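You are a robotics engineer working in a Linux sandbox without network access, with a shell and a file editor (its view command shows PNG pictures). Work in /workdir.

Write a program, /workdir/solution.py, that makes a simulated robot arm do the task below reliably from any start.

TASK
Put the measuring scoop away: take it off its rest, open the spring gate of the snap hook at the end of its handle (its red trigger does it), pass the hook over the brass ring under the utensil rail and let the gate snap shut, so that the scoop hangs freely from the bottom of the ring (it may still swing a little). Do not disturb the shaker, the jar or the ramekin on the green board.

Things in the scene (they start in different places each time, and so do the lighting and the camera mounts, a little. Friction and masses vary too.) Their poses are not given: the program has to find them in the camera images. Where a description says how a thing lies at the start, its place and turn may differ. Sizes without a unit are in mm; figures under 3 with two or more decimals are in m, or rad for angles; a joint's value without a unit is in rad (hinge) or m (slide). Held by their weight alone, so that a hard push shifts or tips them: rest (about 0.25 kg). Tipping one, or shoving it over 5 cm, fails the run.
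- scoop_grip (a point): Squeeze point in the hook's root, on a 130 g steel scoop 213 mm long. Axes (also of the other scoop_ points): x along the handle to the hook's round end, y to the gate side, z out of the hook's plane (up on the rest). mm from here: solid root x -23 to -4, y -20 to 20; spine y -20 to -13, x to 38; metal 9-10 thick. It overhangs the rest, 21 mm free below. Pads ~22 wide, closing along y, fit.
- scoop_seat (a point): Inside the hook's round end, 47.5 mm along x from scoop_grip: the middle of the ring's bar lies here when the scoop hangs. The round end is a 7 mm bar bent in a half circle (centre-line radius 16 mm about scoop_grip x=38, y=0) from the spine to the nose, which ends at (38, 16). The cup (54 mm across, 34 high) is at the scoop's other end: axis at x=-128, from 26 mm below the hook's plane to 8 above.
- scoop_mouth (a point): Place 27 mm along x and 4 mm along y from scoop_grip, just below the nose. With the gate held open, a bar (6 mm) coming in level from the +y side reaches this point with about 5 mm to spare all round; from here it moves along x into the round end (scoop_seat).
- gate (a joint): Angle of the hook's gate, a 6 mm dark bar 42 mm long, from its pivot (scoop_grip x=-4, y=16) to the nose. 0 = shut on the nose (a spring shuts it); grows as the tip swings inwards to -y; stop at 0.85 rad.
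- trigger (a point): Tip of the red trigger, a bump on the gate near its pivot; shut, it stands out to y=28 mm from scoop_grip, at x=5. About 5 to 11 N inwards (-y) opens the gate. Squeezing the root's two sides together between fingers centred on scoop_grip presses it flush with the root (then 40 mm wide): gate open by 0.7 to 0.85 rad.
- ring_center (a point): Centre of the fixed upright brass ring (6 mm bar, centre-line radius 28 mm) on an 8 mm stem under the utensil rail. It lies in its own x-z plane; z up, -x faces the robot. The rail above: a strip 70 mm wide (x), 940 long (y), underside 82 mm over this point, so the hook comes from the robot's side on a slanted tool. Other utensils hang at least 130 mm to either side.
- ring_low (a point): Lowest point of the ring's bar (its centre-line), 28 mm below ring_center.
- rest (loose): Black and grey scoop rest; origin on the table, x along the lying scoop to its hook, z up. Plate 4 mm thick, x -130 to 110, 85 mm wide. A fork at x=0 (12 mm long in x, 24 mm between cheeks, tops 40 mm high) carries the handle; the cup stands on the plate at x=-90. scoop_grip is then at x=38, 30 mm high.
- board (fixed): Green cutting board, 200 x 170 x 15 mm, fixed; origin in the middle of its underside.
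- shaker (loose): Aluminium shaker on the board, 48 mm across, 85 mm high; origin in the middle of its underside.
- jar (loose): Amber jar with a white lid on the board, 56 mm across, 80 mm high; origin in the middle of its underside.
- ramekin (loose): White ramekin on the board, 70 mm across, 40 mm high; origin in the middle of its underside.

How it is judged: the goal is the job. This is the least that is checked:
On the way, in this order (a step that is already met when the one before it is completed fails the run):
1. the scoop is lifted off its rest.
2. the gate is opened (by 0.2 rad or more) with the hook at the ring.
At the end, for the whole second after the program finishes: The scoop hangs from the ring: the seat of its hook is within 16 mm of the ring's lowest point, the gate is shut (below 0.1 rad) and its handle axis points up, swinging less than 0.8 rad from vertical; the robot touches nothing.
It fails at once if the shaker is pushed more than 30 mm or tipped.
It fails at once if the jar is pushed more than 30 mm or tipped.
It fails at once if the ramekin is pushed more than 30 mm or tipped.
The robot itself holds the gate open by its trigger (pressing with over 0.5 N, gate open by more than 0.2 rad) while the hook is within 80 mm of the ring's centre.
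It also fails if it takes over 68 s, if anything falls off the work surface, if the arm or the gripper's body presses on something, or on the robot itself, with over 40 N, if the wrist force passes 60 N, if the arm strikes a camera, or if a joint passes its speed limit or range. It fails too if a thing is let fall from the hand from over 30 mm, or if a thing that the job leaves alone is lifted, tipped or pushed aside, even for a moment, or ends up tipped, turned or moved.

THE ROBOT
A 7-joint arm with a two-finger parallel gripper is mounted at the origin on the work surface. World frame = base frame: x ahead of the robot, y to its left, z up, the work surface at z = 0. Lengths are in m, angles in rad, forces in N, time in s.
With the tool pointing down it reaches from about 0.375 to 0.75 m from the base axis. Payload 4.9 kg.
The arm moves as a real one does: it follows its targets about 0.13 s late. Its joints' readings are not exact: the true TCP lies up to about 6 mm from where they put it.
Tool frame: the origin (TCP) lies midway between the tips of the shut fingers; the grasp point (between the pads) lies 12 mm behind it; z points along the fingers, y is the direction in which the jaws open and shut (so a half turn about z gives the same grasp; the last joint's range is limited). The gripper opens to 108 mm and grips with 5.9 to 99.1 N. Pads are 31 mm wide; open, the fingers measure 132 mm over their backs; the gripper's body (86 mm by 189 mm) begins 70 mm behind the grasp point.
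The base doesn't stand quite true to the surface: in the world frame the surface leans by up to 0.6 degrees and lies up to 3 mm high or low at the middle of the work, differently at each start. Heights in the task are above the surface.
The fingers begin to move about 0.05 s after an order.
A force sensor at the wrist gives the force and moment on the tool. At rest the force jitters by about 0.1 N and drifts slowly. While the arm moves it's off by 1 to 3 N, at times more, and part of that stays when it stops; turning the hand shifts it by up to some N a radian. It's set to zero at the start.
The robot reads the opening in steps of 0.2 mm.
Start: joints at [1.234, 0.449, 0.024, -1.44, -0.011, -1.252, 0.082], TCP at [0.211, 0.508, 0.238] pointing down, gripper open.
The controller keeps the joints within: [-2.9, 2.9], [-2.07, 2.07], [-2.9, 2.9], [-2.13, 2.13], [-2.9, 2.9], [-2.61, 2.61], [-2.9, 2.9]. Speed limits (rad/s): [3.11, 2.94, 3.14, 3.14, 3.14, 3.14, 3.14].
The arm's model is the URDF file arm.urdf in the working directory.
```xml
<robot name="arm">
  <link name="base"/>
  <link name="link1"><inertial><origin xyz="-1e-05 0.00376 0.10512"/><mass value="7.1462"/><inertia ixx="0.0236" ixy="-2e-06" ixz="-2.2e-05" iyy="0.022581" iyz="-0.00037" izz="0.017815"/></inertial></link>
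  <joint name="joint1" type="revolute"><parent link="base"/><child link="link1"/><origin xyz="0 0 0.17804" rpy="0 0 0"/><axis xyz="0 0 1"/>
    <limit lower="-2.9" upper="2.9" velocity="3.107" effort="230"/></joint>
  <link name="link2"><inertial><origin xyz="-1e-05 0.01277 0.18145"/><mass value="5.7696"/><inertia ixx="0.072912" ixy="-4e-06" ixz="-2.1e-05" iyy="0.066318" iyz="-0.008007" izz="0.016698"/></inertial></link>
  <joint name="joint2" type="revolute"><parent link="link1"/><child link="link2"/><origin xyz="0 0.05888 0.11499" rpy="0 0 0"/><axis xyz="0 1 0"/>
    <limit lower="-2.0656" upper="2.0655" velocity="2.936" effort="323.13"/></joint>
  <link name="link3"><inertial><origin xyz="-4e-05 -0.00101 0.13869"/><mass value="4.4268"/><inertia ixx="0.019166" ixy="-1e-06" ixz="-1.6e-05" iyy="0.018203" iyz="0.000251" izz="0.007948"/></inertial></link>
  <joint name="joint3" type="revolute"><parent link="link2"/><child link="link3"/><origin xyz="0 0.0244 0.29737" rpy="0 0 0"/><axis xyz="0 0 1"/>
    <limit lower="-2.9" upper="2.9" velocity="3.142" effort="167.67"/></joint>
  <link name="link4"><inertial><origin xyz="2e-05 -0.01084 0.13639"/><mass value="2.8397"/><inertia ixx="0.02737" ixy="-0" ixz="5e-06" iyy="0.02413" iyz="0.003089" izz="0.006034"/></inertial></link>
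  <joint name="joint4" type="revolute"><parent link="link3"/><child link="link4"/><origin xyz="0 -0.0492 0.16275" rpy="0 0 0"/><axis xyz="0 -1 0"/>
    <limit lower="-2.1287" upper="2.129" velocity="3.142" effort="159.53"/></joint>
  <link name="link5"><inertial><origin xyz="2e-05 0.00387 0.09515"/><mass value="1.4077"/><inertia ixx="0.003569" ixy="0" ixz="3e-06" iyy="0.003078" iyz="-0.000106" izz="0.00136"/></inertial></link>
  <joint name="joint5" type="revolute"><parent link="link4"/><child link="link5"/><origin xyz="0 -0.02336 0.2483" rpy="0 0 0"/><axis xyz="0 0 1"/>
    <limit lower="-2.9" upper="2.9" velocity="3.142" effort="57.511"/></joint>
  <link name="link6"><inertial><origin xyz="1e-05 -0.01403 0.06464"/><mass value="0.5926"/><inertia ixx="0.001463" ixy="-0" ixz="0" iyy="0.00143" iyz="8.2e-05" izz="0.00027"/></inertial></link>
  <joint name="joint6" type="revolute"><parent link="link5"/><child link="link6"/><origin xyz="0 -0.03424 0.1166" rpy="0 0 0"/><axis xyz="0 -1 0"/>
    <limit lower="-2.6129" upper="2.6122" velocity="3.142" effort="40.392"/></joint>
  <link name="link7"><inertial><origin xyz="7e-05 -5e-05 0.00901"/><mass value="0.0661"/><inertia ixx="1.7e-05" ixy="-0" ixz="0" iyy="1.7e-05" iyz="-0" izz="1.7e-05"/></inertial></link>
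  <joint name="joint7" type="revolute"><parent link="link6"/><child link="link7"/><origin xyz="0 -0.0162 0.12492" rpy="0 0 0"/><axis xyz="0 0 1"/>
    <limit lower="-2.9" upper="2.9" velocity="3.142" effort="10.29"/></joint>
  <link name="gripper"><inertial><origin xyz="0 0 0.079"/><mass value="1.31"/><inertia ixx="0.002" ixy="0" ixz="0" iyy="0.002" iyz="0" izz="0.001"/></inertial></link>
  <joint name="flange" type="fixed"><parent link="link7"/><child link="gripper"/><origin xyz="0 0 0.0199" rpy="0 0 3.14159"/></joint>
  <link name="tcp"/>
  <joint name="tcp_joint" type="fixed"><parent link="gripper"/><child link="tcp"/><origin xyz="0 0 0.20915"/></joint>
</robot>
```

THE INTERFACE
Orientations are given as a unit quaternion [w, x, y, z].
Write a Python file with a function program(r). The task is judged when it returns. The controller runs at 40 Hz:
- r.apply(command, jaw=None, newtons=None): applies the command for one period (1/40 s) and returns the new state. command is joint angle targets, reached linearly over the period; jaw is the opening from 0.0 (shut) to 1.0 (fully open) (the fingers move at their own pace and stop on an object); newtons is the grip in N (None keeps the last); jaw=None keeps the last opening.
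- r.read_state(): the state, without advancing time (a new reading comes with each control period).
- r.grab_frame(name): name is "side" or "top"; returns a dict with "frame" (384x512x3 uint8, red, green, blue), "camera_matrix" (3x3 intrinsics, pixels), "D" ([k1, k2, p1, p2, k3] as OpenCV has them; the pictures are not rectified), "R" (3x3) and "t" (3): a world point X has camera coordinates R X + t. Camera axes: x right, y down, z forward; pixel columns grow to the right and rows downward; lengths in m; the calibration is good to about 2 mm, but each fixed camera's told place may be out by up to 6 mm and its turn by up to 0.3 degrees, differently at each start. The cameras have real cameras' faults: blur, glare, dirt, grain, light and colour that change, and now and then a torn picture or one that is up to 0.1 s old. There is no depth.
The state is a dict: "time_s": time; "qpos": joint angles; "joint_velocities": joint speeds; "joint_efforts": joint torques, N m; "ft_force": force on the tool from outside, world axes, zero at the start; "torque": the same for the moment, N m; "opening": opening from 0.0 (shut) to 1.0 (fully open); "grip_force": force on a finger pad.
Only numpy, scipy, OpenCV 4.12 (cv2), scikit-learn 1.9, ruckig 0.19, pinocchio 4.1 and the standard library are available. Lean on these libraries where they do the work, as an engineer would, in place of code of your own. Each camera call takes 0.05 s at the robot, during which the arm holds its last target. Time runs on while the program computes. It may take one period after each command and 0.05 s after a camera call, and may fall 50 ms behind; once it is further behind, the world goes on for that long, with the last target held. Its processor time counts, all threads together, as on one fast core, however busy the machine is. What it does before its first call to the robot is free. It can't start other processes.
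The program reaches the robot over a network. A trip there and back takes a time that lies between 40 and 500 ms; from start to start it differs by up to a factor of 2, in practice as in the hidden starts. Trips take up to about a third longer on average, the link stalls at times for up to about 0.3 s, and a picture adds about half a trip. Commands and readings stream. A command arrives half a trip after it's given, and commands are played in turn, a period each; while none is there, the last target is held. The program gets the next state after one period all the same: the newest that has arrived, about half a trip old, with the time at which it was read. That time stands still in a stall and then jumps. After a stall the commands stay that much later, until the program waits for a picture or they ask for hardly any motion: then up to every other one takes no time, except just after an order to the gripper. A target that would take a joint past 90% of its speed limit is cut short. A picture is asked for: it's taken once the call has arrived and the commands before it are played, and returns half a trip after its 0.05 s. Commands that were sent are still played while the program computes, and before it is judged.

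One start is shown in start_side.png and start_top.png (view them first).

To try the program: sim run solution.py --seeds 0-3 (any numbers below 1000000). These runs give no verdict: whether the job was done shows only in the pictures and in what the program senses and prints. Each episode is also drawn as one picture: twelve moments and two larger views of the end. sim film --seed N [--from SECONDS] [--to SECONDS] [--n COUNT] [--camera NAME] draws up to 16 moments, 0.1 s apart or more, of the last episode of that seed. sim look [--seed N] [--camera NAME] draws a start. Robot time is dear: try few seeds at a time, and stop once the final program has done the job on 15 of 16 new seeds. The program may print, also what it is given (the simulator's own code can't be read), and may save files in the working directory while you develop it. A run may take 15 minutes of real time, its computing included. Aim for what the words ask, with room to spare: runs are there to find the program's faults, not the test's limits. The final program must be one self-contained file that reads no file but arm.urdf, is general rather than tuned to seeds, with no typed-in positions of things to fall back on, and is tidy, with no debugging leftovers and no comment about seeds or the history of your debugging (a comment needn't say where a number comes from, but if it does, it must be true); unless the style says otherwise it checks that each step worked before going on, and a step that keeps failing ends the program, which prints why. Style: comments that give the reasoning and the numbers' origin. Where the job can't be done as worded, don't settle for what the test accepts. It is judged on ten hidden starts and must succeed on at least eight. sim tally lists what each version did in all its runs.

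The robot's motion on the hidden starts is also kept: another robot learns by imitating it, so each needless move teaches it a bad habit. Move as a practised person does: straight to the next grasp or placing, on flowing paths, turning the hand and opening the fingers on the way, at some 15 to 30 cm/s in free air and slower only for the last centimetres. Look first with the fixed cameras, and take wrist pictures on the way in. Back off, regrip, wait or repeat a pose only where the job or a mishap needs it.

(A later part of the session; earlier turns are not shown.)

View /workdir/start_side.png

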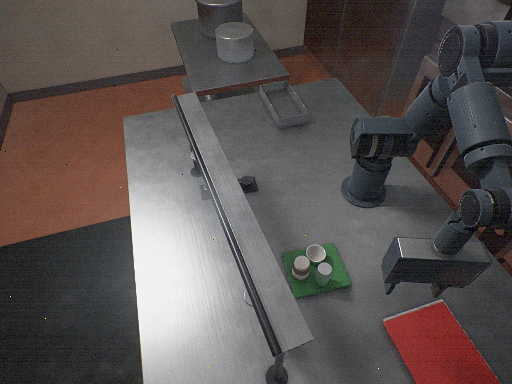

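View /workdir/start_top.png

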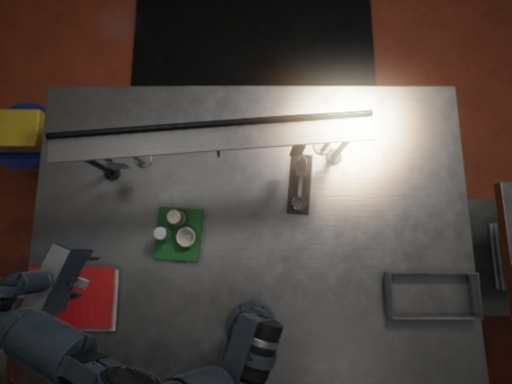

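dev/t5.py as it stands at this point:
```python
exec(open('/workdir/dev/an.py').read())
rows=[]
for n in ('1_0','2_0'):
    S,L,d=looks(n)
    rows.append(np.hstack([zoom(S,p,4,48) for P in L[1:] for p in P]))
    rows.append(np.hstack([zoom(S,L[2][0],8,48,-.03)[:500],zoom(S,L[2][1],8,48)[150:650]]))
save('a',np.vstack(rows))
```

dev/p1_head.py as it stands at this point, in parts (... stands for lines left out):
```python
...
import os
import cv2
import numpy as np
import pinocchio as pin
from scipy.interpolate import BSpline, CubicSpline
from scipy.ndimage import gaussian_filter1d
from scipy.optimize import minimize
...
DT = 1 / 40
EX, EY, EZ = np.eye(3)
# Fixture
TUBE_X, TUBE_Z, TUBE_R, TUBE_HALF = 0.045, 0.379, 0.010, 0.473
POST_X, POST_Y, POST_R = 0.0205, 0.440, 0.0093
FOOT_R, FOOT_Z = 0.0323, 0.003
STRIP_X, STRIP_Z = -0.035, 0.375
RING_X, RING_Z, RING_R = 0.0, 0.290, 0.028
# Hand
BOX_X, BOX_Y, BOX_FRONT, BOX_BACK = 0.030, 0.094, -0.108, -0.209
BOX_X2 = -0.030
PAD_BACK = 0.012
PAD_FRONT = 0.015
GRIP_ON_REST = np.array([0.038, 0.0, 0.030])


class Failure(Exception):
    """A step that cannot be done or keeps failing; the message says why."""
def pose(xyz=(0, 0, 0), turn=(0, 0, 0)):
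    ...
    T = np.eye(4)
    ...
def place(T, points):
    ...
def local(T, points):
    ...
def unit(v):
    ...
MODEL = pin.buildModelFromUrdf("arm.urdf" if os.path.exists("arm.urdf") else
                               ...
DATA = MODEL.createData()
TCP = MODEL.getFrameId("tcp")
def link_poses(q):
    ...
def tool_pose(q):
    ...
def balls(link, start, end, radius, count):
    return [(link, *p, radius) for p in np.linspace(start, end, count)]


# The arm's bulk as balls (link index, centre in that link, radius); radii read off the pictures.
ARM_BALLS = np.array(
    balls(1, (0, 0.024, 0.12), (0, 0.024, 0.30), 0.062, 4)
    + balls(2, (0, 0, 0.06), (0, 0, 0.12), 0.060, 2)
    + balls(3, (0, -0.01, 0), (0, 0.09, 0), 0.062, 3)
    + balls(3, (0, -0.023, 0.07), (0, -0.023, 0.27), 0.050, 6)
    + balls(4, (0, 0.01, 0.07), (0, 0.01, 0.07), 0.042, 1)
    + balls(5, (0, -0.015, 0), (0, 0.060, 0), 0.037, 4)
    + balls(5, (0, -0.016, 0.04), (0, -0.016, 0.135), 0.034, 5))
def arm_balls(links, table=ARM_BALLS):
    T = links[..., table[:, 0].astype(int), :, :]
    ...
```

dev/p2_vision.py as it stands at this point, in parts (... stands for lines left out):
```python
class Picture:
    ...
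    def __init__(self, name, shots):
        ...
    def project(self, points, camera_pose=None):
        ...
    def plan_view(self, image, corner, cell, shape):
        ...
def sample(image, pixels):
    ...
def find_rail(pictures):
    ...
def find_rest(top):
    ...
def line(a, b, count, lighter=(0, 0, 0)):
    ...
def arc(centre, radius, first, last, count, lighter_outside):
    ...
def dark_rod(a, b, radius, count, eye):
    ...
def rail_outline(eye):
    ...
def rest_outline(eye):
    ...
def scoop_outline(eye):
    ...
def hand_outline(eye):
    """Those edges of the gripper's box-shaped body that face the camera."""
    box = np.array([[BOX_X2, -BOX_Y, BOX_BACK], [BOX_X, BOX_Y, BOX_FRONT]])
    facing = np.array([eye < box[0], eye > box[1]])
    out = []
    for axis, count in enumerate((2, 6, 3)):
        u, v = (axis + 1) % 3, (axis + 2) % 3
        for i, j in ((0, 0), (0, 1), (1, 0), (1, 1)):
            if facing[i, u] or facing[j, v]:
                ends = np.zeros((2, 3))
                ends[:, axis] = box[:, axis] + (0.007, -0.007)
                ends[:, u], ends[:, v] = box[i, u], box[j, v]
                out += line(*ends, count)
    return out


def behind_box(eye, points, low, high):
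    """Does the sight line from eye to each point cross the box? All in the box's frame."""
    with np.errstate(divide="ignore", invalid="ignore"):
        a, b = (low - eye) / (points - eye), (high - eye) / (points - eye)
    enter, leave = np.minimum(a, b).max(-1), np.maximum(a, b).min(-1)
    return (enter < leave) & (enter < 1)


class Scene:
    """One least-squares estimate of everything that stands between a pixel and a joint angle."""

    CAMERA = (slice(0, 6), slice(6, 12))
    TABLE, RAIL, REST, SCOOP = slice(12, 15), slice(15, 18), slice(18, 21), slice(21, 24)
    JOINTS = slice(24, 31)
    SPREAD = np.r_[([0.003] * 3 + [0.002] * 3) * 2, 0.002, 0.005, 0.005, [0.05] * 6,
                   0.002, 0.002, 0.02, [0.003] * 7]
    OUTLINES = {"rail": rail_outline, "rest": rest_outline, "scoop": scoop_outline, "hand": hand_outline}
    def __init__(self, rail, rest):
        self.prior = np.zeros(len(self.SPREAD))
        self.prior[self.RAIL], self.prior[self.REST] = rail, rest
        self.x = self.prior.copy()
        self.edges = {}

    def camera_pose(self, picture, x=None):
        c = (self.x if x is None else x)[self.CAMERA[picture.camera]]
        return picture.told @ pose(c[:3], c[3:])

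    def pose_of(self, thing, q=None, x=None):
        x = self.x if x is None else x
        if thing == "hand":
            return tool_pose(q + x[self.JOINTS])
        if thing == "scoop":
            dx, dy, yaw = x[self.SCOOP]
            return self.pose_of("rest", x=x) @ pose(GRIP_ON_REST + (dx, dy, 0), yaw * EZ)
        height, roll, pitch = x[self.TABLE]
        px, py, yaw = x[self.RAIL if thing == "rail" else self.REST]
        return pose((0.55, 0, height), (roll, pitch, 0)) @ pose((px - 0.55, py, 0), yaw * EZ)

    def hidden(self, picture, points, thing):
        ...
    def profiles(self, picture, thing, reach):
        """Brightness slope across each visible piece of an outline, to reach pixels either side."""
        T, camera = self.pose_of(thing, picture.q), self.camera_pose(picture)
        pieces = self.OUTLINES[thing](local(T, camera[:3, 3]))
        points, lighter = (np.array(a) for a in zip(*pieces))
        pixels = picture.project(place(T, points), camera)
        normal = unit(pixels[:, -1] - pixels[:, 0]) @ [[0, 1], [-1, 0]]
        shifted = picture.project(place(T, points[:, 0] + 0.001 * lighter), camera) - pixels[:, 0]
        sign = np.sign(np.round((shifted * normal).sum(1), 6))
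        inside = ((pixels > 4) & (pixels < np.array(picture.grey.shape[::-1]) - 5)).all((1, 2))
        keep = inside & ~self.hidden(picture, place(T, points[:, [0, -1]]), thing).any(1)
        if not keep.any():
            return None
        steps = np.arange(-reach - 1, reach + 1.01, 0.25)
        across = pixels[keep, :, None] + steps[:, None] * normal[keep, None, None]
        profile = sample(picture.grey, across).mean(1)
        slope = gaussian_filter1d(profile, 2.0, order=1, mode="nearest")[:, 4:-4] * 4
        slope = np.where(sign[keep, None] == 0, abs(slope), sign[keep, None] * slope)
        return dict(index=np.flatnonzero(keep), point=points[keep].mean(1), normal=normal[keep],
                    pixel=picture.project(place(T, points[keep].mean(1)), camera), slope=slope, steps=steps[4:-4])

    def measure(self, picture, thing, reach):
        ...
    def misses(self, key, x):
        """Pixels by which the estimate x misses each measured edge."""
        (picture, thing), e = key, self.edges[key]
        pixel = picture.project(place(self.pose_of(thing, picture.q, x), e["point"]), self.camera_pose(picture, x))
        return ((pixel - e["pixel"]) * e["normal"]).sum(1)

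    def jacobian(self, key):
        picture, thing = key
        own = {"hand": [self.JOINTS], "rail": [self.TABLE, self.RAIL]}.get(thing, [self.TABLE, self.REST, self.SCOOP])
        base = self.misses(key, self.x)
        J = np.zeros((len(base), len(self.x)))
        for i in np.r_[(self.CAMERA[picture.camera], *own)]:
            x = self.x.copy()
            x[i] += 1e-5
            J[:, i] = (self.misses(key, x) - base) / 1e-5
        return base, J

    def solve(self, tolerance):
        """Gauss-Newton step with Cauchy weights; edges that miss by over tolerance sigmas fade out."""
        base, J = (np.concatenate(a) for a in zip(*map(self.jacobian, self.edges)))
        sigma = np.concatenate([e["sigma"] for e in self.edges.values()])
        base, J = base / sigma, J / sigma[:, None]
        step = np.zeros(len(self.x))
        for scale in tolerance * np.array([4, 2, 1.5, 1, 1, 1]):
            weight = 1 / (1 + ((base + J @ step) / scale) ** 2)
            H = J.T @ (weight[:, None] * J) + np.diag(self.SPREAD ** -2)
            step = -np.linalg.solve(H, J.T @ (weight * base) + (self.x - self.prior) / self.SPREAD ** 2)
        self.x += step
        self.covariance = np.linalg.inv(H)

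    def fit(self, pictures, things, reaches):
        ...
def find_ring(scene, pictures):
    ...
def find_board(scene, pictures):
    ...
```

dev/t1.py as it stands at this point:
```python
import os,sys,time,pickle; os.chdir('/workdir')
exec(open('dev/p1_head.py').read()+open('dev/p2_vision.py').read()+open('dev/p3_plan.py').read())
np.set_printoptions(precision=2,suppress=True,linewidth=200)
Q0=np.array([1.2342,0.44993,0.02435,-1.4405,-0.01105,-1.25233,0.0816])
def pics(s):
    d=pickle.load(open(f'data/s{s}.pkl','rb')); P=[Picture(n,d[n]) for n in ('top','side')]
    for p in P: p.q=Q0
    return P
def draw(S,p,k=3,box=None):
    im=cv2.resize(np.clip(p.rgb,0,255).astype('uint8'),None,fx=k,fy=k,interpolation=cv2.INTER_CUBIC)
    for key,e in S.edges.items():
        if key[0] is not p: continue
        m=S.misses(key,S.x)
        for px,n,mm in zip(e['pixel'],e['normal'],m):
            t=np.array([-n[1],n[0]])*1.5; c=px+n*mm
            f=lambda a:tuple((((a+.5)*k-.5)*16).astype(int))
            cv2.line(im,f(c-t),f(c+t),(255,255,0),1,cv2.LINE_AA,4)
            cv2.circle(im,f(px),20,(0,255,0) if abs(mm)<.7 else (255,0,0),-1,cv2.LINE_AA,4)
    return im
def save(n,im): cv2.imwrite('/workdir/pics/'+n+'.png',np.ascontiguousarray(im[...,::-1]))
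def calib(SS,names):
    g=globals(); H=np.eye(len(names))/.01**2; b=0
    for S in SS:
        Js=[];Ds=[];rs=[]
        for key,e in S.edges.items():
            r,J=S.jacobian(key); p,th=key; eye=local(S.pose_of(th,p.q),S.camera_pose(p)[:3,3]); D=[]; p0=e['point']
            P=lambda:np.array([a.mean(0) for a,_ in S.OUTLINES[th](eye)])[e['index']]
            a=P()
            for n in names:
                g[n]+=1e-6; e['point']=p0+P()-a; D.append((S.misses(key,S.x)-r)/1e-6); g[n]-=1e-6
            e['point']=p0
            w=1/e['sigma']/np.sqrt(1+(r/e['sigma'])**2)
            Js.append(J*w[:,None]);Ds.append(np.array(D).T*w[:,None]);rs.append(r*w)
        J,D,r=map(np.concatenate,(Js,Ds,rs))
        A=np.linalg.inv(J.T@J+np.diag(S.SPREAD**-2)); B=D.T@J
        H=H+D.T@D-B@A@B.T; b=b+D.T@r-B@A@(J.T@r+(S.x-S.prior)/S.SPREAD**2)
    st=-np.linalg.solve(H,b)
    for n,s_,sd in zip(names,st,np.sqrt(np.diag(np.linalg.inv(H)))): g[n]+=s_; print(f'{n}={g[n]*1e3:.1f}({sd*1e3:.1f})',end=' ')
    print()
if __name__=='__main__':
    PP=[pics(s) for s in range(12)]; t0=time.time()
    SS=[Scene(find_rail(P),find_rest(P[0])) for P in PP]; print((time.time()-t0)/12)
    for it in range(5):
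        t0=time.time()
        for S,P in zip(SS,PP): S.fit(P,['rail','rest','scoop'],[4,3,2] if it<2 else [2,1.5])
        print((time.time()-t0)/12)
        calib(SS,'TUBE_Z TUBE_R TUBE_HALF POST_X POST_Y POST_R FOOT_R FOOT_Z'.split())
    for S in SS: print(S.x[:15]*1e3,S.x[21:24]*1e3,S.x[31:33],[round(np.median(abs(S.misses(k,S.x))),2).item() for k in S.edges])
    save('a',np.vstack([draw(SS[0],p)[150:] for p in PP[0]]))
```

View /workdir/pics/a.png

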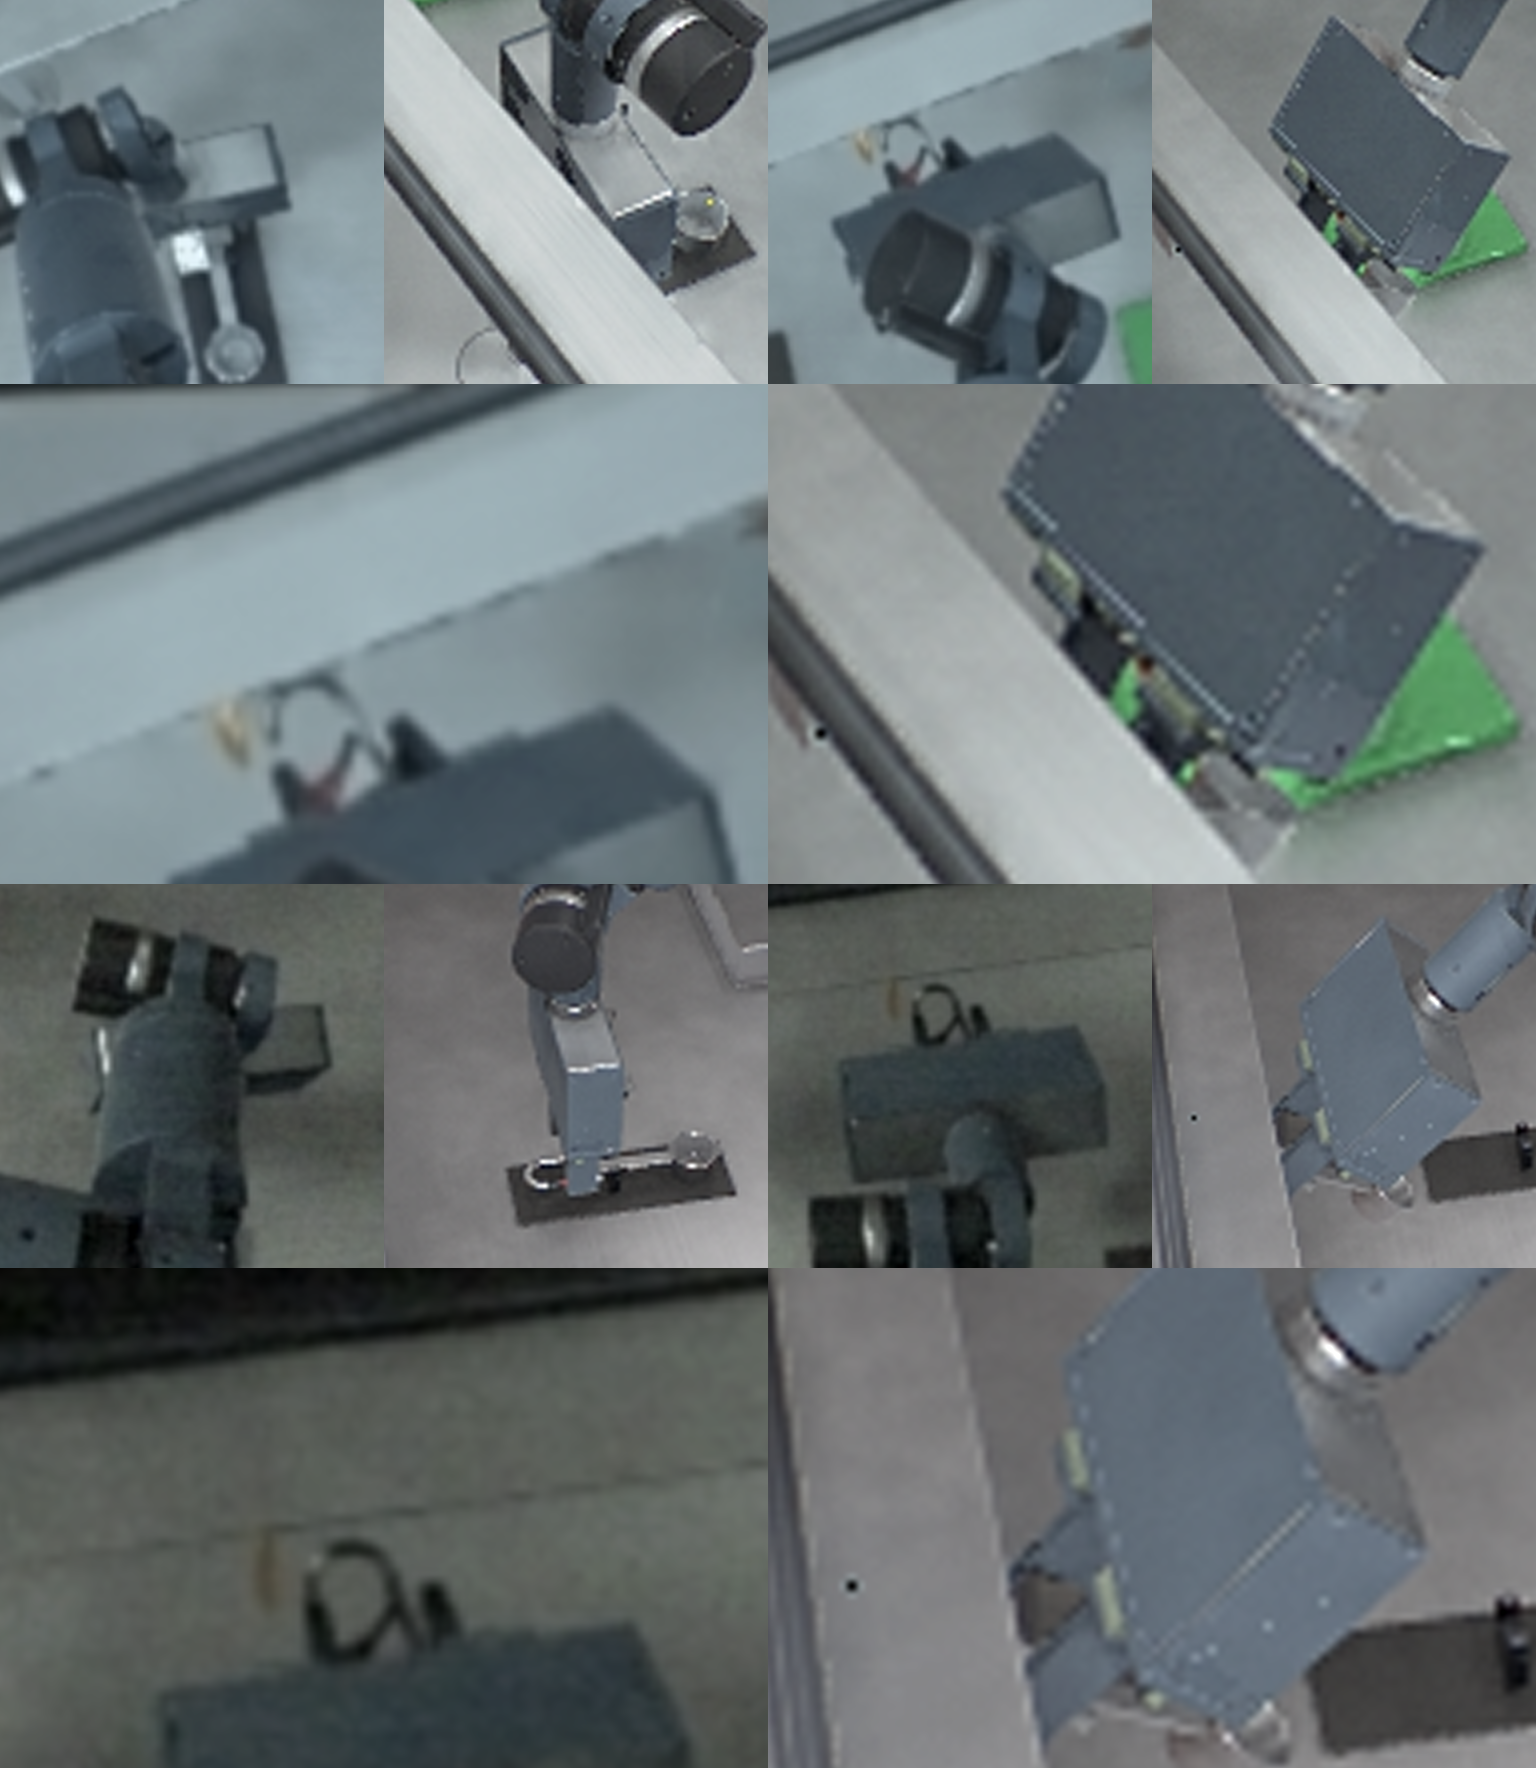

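```bash
cd /workdir; cat dev/p1_head.py dev/p2_vision.py dev/p3_plan.py dev/p4_task.py > dev/cal.py; cat >> dev/cal.py <<'E'
def program(r):
    j=Job(r); j.survey(); R=j.robot
    for x,y,z,yaw,sl,roll in [(.42,.36,.42,.7,0,0),(.45,.33,.45,.6,.5,0),(.45,.33,.45,.6,.5,-1.2),(.48,.3,.2,.3,0,0),(.55,.15,.25,.1,.5,0),(.55,0,.25,0,.6,1.0),(.56,-.15,.25,-.2,.55,0),(.45,-.3,.15,-.3,0,0),(.45,-.1,.15,0,0,1.4),(.45,.1,.16,0,0,0)]:
        T=pose((x,y,z),yaw*EZ)@pose(turn=-sl*EY)@tool_in_scoop(0)@pose(turn=roll*EZ)
        g=j.joints([T],facing(T))
        if not reachable(T,g[0]): print('skip',x,y); continue
        R.move(free_path([R.q],g,hand_balls(.08),j.obstacles),.35,.7); j.sight_hand()
E
cat dev/wrap.py >> dev/cal.py; sim run dev/cal.py --seeds 2; mv data/r694688.pkl data/runcal2.pkl
cat > dev/t5.py <<'E'
exec(open('/workdir/dev/an.py').read())
S,L,d=looks('cal2')
def z2(p):
    k=4;w=64
    im=cv2.resize(p.rgb.astype('uint8'),None,fx=k,fy=k,interpolation=cv2.INTER_CUBIC); cam=S.camera_pose(p)
    C=arm_balls(link_poses(p.q))
    for c,b in zip(C[9:],ARM_BALLS[9:]): cv2.circle(im,tuple(((p.project(c,cam)+.5)*k).astype(int)),int(b[4]*k*335/local(cam,c)[2]),(255,255,0),1)
    c=p.project(place(tool_pose(p.q),[0,0,-.2])).astype(int); im=np.pad(im,((w*k,w*k),(w*k,w*k),(0,0)))
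    return im[c[1]*k:(c[1]+2*w)*k,c[0]*k:(c[0]+2*w)*k]
ims=[z2(L[i][c]) for i,c in [(1,1),(2,1),(3,1),(4,1),(6,1),(9,1),(3,0),(5,0),(8,0)]]
save('a',np.vstack([np.hstack(ims[i:i+3]) for i in (0,3,6)]))
E
python dev/t5.py
```

View /workdir/pics/a.png

```text
seed 2: ran (24.25 s, 0.38 s of it while the program computed)
  peaks (forces smoothed over 0.04 s; joint_speed as a share of its limit): {'wrist_N': 2.14, 'joint_speed': 0.54}
  printed:
    key 694688 survey@0.0 sight_hand@2.7 sight_hand@4.5 sight_hand@6.9 sight_hand@9.2 sight_hand@11.3 sight_hand@13.2 sight_hand@15.4 sight_hand@17.5 sight_hand@20.0 sight_hand@22.2 end 22.9
    {'lean': 0.0, 'slant': 0.768, 'ring_y': 0.043, 'pick_gap': 0.162}
    survey: dF 2.8 jaw 75.7; sight_hand: dF 2.6 jaw 75.7; sight_hand: dF 3.2 jaw 75.7; sight_hand: dF 3.8 jaw 75.7; sight_hand: dF 4.6 jaw 75.7; sight_hand: dF 4.9 jaw 75.7; sight_hand: dF 3.2 jaw 75.7; sight_hand: dF 4.5 jaw 75.7; sight_hand: dF 3.9 jaw 75.7; sight_hand: dF 4.0 jaw 75.7; sight_hand: dF 0.9 jaw 75.7; 
seed 2 drawn, picture: /workdir/pics/film_15_2.png
1 run
```

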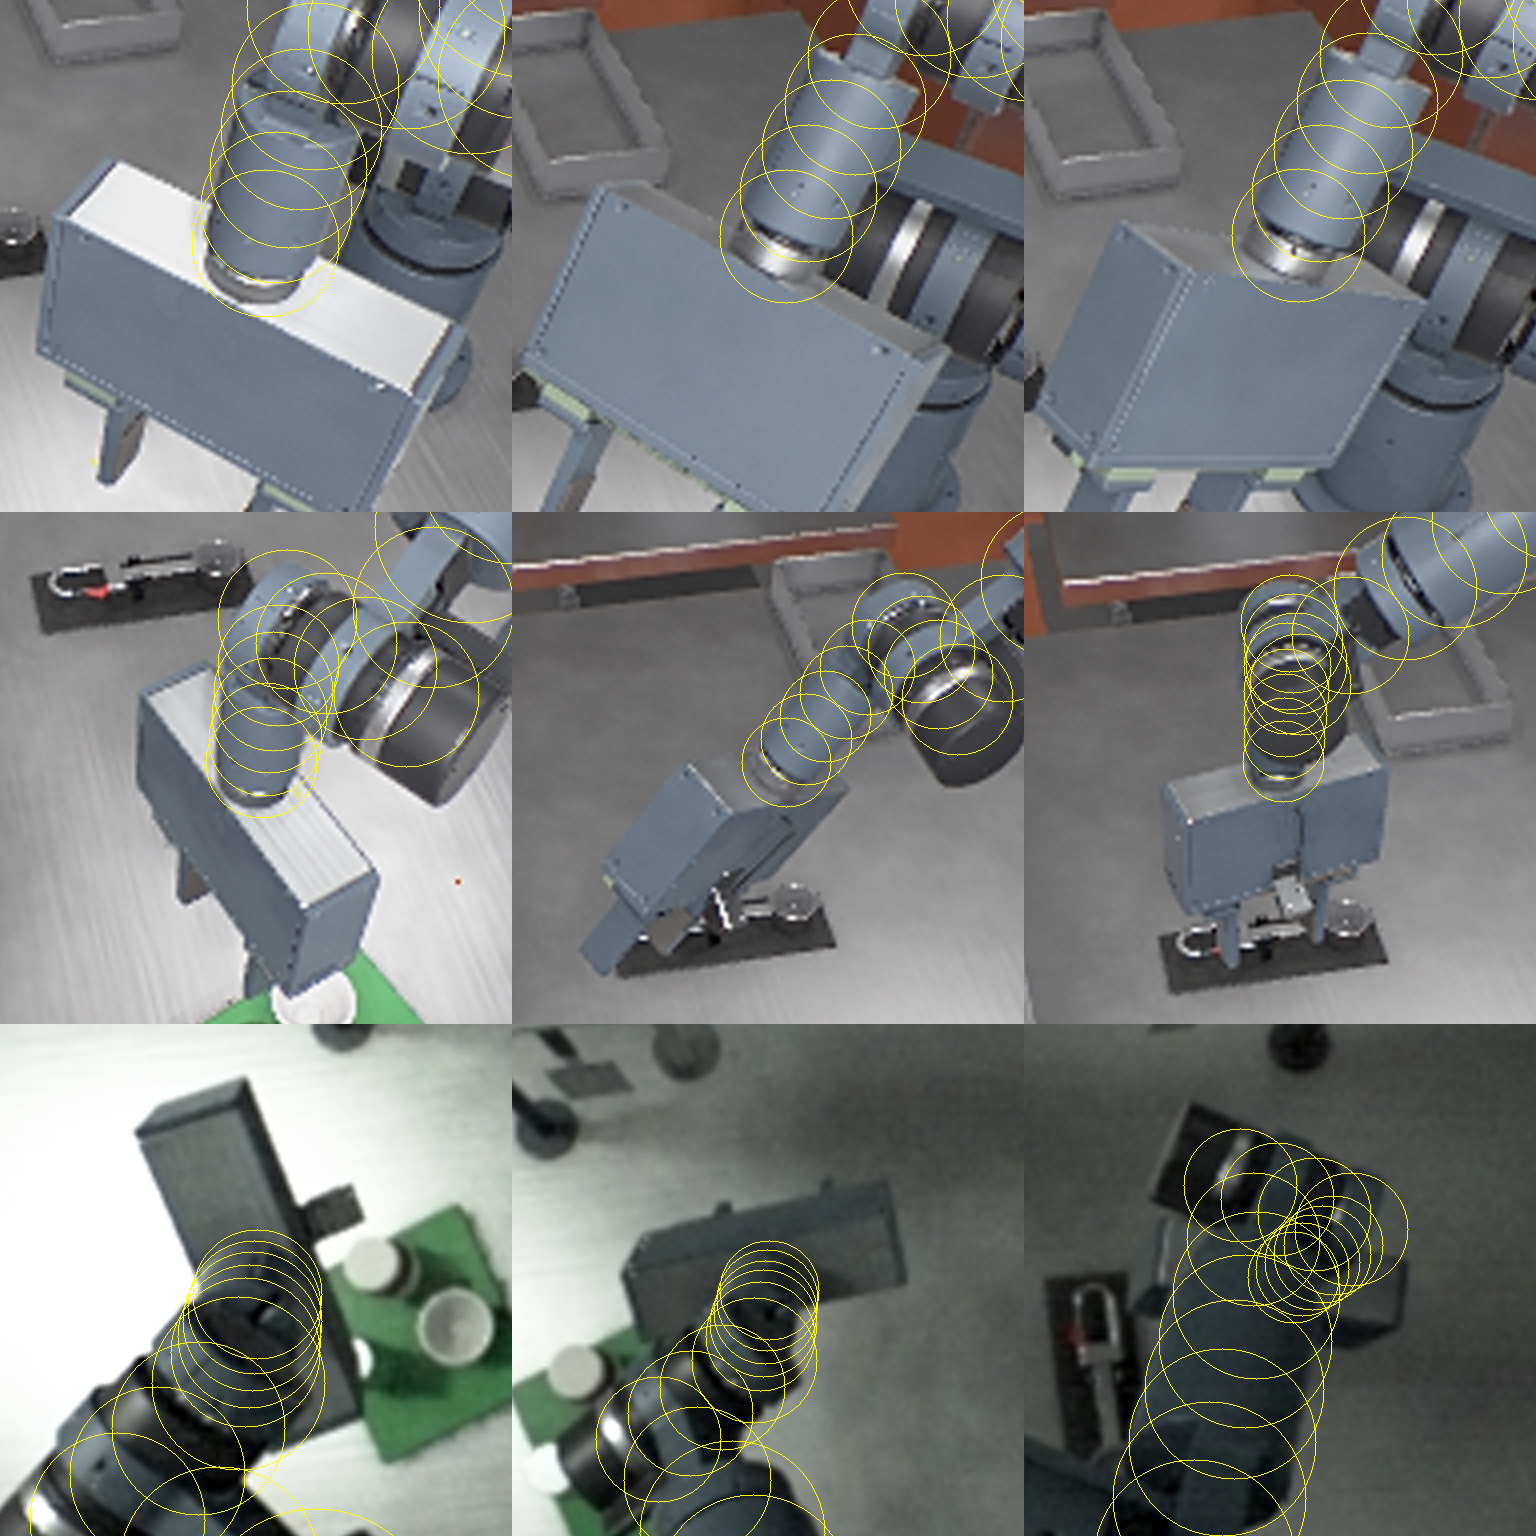

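```bash
cd /workdir/dev; python - <<'E'
s=open('p1_head.py').read()
s=s.replace('''balls(5, (0, -0.015, 0), (0, 0.060, 0), 0.037, 4)''','''balls(5, (0, -0.018, 0), (0, 0.020, 0), 0.036, 3)
    + balls(5, (0, 0.055, 0), (0, 0.078, 0), 0.046, 2)''').replace("0.135), 0.034, 5)","0.125), 0.031, 5)").replace("BOX_X2 = -0.030","BOX_X2 = -0.030\nLID_Y = 0.089")
open('p1_head.py','w').write(s)
s=open('p2_vision.py').read()
a=s.index('    out = []\n    for axis, count in enumerate((2, 6, 3))'); b=s.index('def behind_box')
s=s[:a]+'''    out = []
    for axis, count in enumerate((2, 6, 3)):
        u, v = (axis + 1) % 3, (axis + 2) % 3
        for i, j in ((0, 0), (0, 1), (1, 0), (1, 1)):
            ends = np.zeros((2, 3))
            ends[:, axis] = box[:, axis] + (0.007, -0.007)
            ends[:, u], ends[:, v] = box[i, u], box[j, v]
            on_back = ends[:, 2].max() == BOX_BACK
            if facing[i, u] != facing[j, v]:
                out += line(*ends, count); NAMES.extend([(axis,i,j,'sil')]*count)
            elif facing[i, u] and on_back:
                if axis == 0:
                    ends[:, 1] *= LID_Y / BOX_Y
                out += line(*ends, count); NAMES.extend([(axis,i,j,'in')]*count)
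    return out

NAMES=[]

'''+s[b:]
open('p2_vision.py','w').write(s)
E
cat > t6.py <<'E'
exec(open('/workdir/dev/an.py').read())
R=[looks(n) for n in ('cal2','1_0','2_0')]
for it in range(8):
    for S,L,d in R: S.fit(sum(L,[]),['hand'],[4,3] if it<2 else [2,1.2])
    calib([r[0] for r in R],'TUBE_Z BOX_X BOX_X2 BOX_Y LID_Y BOX_FRONT BOX_BACK'.split())
st={}
for S,L,d in R:
    print(S.x[:12]*1e3,S.x[24:31]*1e3)
    for P in L:
        o=[]
        for p in P:
            if (p,'hand') not in S.edges: o.append('-'); continue
            e=S.edges[p,'hand']; m=S.misses((p,'hand'),S.x); T=S.pose_of('hand',p.q); cam=S.camera_pose(p)
            NAMES.clear(); hand_outline(local(T,cam[:3,3]))
            c=p.project(place(T,[0,0,-.158]),cam); sg=np.sign(((e['pixel']-c)*e['normal']).sum(1))
            for i,mm in zip(e['index'],-m*sg): st.setdefault(NAMES[i],[]).append(mm)
            o.append((len(m),round(float(np.median(abs(m))),2)))
        print('  ',(S.pose_of('hand',p.q)-tool_pose(p.q))[:3,3]*1e3,o)
for k in sorted(st): print(k,len(st[k]),np.percentile(st[k],[10,25,50,75,90]))
S,L,d=R[0]
ims=[zoom(S,L[i][c],6,42,-.15) for i,c in [(1,1),(2,1),(3,1),(4,1),(7,1),(9,1),(3,0),(5,0),(7,0)]]
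save('a',np.vstack([np.hstack(ims[i:i+3]) for i in (0,3,6)]))
E
python t6.py
```

View /workdir/pics/a.png

```text
TUBE_Z=378.7(0.6) BOX_X=28.3(0.3) BOX_X2=-29.5(0.3) BOX_Y=93.7(0.1) LID_Y=88.7(0.2) BOX_FRONT=-106.9(0.5) BOX_BACK=-209.1(0.4) 
TUBE_Z=378.5(0.6) BOX_X=27.2(0.2) BOX_X2=-28.1(0.3) BOX_Y=93.7(0.1) LID_Y=88.6(0.2) BOX_FRONT=-104.7(0.5) BOX_BACK=-209.2(0.4) 
TUBE_Z=378.0(0.6) BOX_X=27.0(0.2) BOX_X2=-27.3(0.2) BOX_Y=93.7(0.1) LID_Y=88.7(0.1) BOX_FRONT=-104.0(0.4) BOX_BACK=-209.3(0.3) 
TUBE_Z=377.4(0.5) BOX_X=26.8(0.2) BOX_X2=-26.7(0.2) BOX_Y=93.7(0.1) LID_Y=88.8(0.1) BOX_FRONT=-103.5(0.3) BOX_BACK=-209.2(0.3) 
TUBE_Z=376.9(0.5) BOX_X=26.7(0.2) BOX_X2=-26.3(0.2) BOX_Y=93.7(0.1) LID_Y=88.9(0.1) BOX_FRONT=-103.0(0.3) BOX_BACK=-209.4(0.3) 
TUBE_Z=376.4(0.5) BOX_X=26.6(0.2) BOX_X2=-26.1(0.2) BOX_Y=93.8(0.1) LID_Y=88.9(0.1) BOX_FRONT=-102.6(0.3) BOX_BACK=-209.6(0.3) 
TUBE_Z=376.2(0.5) BOX_X=26.5(0.2) BOX_X2=-26.0(0.2) BOX_Y=93.8(0.1) LID_Y=88.9(0.1) BOX_FRONT=-102.0(0.3) BOX_BACK=-209.7(0.3) 
TUBE_Z=376.0(0.5) BOX_X=26.4(0.2) BOX_X2=-25.9(0.2) BOX_Y=93.8(0.1) LID_Y=88.9(0.1) BOX_FRONT=-101.5(0.3) BOX_BACK=-209.8(0.3) 
[ 1.7   3.22  3.13 -3.34 -0.03 -0.1   3.66 -5.43  0.86  2.64  4.32 -1.06] [ 3.85  2.   -0.2  -3.11  4.91  2.33 -9.38]
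   [-3.71  0.48 -2.4 ] [(15, 0.09), (18, 0.22)]
   [-2.46  2.85 -2.46] [(13, 0.18), (23, 0.18)]
   [-2.25  2.78 -2.75] [(18, 0.19), (25, 0.37)]
   [-2.25  2.78 -2.75] [(21, 0.27), (20, 0.35)]
   [-2.9   2.4  -2.37] [(15, 0.24), (23, 0.16)]
   [-2.02  2.33 -2.6 ] [(24, 0.23), (23, 0.25)]
   [-1.29  2.48 -2.42] [(18, 0.14), (19, 0.28)]
   [-0.43  3.   -2.46] [(18, 0.17), (20, 0.33)]
   [ 0.62  3.58 -2.22] [(8, 0.09), (17, 0.23)]
   [-0.92  3.17 -1.98] [(6, 0.1), (23, 0.13)]
   [-2.14  2.53 -2.01] [(11, 0.25), (21, 0.22)]
[ 3.48 -3.94 -1.42  1.    4.63 -0.32  1.41 -2.94 -3.16 -1.82 -1.34  2.01] [ 2.51  1.98  2.14 -2.28 -0.42  2.22 -3.35]
   [-2.25  0.69 -1.96] [(14, 0.1), (23, 0.19)]
   [-1.64  1.87 -1.73] [(13, 0.22), (12, 0.43)]
   [-0.41  2.66 -1.97] [(15, 0.11), (22, 0.27)]
[-1.62  4.69  1.63 -0.83  1.93 -0.47  3.52 -5.42 -2.38  2.91  3.35 -0.23] [ 2.09  3.15  2.73  0.32  1.67  0.6  -4.18]
   [-2.8   1.49 -1.83] [(15, 0.1), (18, 0.2)]
   [ 0.94  2.85 -1.77] [(9, 0.33), (17, 0.28)]
   [ 0.46  3.36 -2.  ] [(17, 0.13), (22, 0.3)]
(0, 0, 0, 'in') 27 [-0.54 -0.09  0.08  0.41  0.71]
(0, 0, 0, 'sil') 13 [-0.46 -0.31 -0.1   0.    0.01]
(0, 0, 1, 'sil') 28 [-0.57 -0.04  0.12  0.36  0.66]
(0, 1, 0, 'in') 27 [-0.31 -0.15 -0.05  0.04  0.11]
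(0, 1, 0, 'sil') 27 [-0.49 -0.07  0.11  0.24  0.33]
(0, 1, 1, 'sil') 22 [-0.29 -0.2  -0.01  0.13  0.24]
(1, 0, 0, 'in') 29 [-0.32 -0.19 -0.01  0.09  0.25]
(1, 0, 0, 'sil') 39 [-0.51 -0.28 -0.    0.16  0.47]
(1, 0, 1, 'in') 66 [-0.63 -0.44 -0.08  0.28  0.6 ]
(1, 0, 1, 'sil') 21 [-0.67 -0.3   0.08  0.41  0.68]
(1, 1, 0, 'sil') 46 [-0.29 -0.18  0.02  0.25  0.48]
(1, 1, 1, 'sil') 103 [-0.43 -0.1   0.09  0.44  0.7 ]
(2, 0, 0, 'sil') 33 [-0.26 -0.06  0.09  0.16  0.31]
(2, 0, 1, 'sil') 34 [-0.14 -0.07  0.06  0.21  0.32]
(2, 1, 0, 'sil') 23 [-0.44 -0.32 -0.19 -0.01  0.05]
(2, 1, 1, 'sil') 58 [-0.52 -0.16  0.01  0.1   0.2 ]
```

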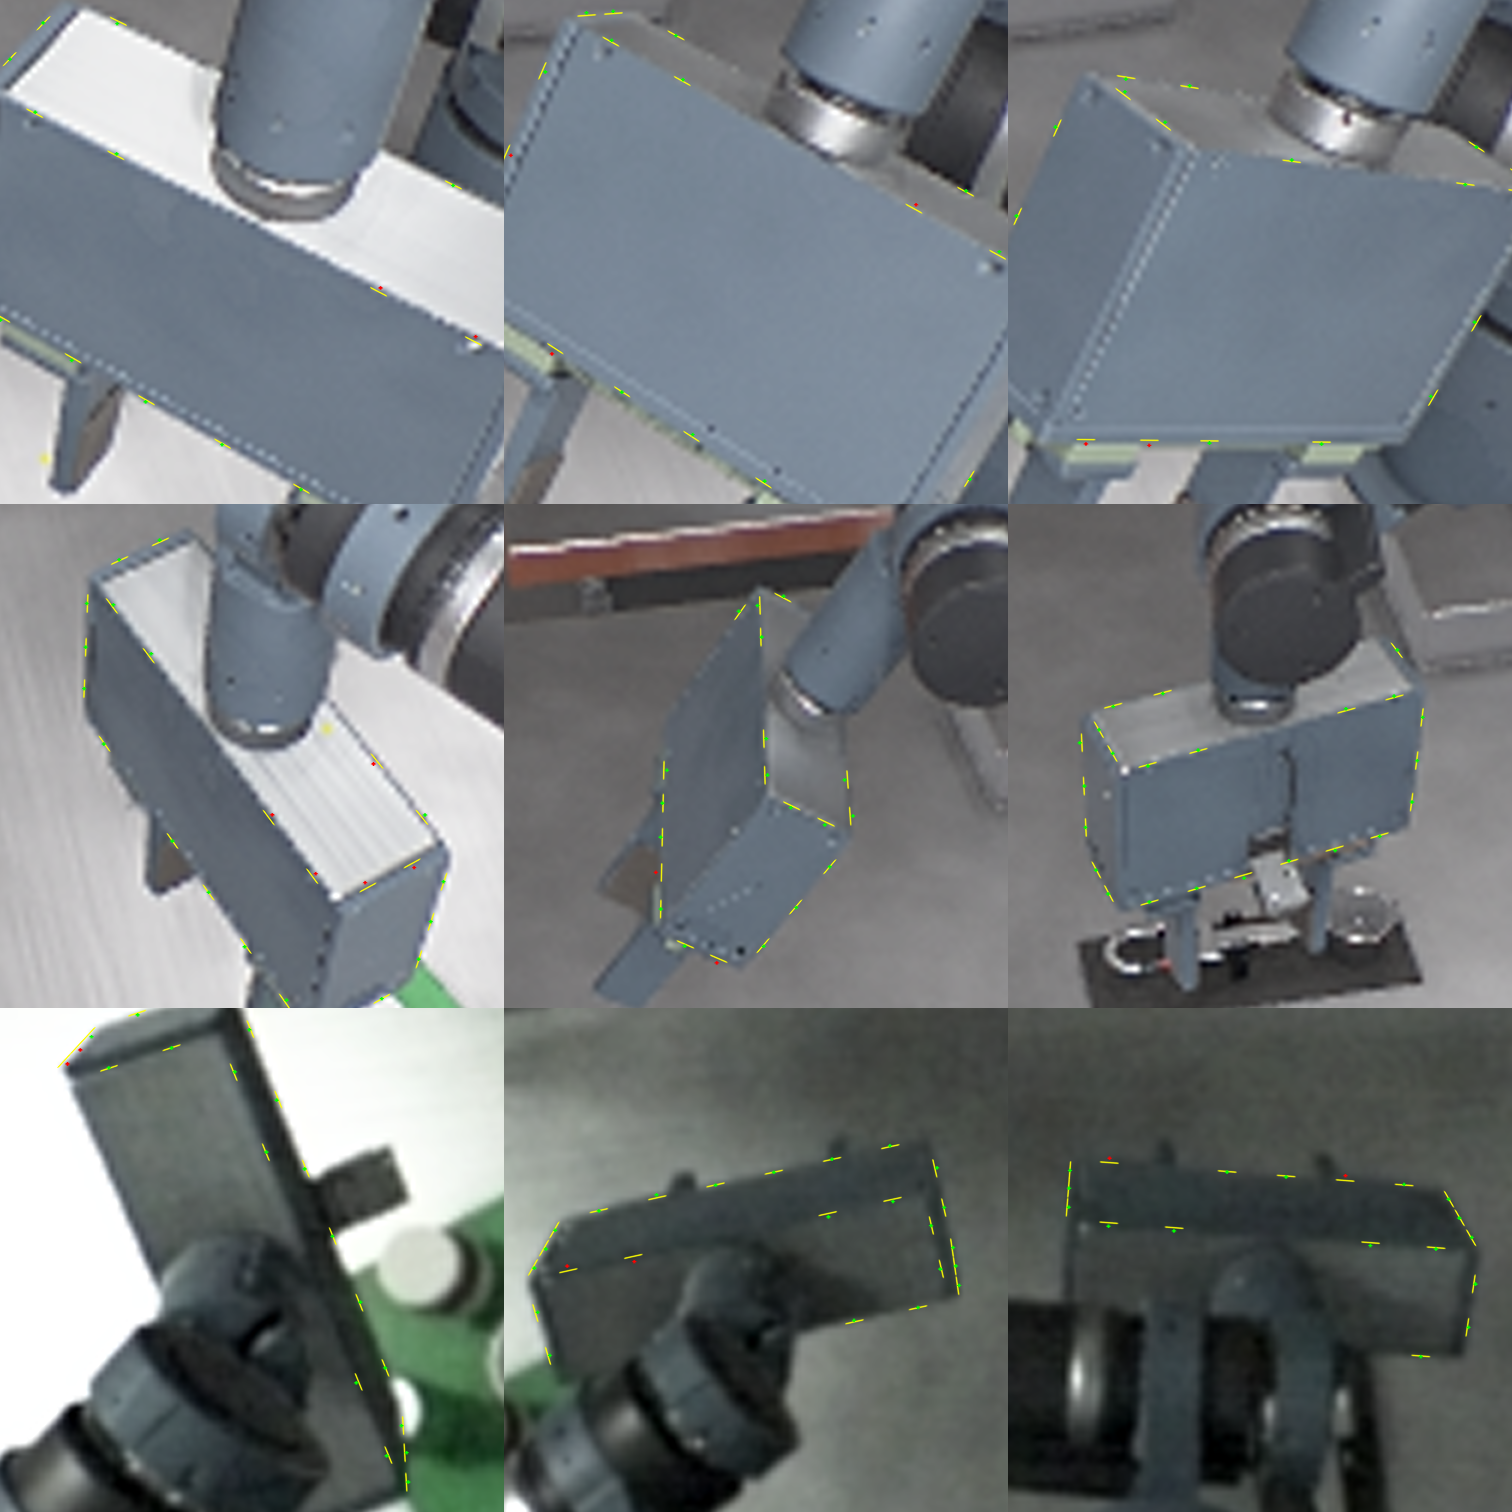

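```bash
cd /workdir/dev; python - <<'E'
s=open('p2_vision.py').read()
s=s.replace('''        self.x = self.prior.copy()
        self.edges = {}
''','''        self.x, self.spread = self.prior.copy(), self.SPREAD
        self.edges, self.slack = {}, {}

    def add_look(self, pictures):
        """Give the hand a little slack of its own in these pictures, for what joint offsets don't explain."""
        for p in pictures:
            self.slack[p] = slice(len(self.x), len(self.x) + 6)
        self.x, self.prior = np.r_[self.x, [0] * 6], np.r_[self.prior, [0] * 6]
        self.spread = np.r_[self.spread, self.SLACK]
''').replace('''    OUTLINES = {''','''    SLACK = [0.001] * 3 + [0.003] * 3
    OUTLINES = {''')
s=s.replace('''def pose_of(self, thing, q=None, x=None):''','''def pose_of(self, thing, picture=None, x=None):''').replace('''            return tool_pose(q + x[self.JOINTS])''','''            slack = x[self.slack[picture]]
            return tool_pose(picture.q + x[self.JOINTS]) @ pose(slack[:3], slack[3:])''').replace("pose_of(thing, picture.q","pose_of(thing, picture")
s=s.replace('''{"hand": [self.JOINTS], "rail"''','''{"hand": [self.JOINTS, self.slack.get(picture)], "rail"''').replace("np.diag(self.SPREAD ** -2)","np.diag(self.spread ** -2)").replace("/ self.SPREAD ** 2","/ self.spread ** 2")
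open('p2_vision.py','w').write(s)
s=open('t1.py').read().replace("S.SPREAD","S.spread").replace("pose_of(th,p.q)","pose_of(th,p)"); open('t1.py','w').write(s)
s=open('p1_head.py').read().replace("0.030, 0.094, -0.108, -0.209","0.0262, 0.094, -0.101, -0.20915").replace("-0.030\n","-0.0262\n"); open('p1_head.py','w').write(s)
s=open('t6.py').read().replace("pose_of('hand',p.q)","pose_of('hand',p)").replace("for it in range(8):","Scene.SLACK=[.003]*3+[.008]*3\nfor S,L,d in R:\n    for P in L: S.add_look(P)\nfor it in range(12):").replace("TUBE_Z BOX_X BOX_X2 BOX_Y LID_Y BOX_FRONT BOX_BACK","BOX_X BOX_X2 BOX_Y LID_Y BOX_FRONT").replace("[4,3] if it<2 else [2,1.2]","[4,3] if it<2 else [2.5,2]").replace("*1e3,o)","*1e3,S.x[S.slack[p]]*1e3,o)"); open('t6.py','w').write(s)
E
python t6.py
```

View /workdir/pics/a.png

```text
Traceback (most recent call last):
  File "/workdir/dev/t6.py", line 8, in <module>
    calib([r[0] for r in R],'BOX_X BOX_X2 BOX_Y LID_Y BOX_FRONT'.split())
    ~~~~~^^^^^^^^^^^^^^^^^^^^^^^^^^^^^^^^^^^^^^^^^^^^^^^^^^^^^^^^^^^^^^^^
  File "<string>", line 28, in calib
  File "<string>", line 27, in <lambda>
IndexError: index 28 is out of bounds for axis 0 with size 28
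```

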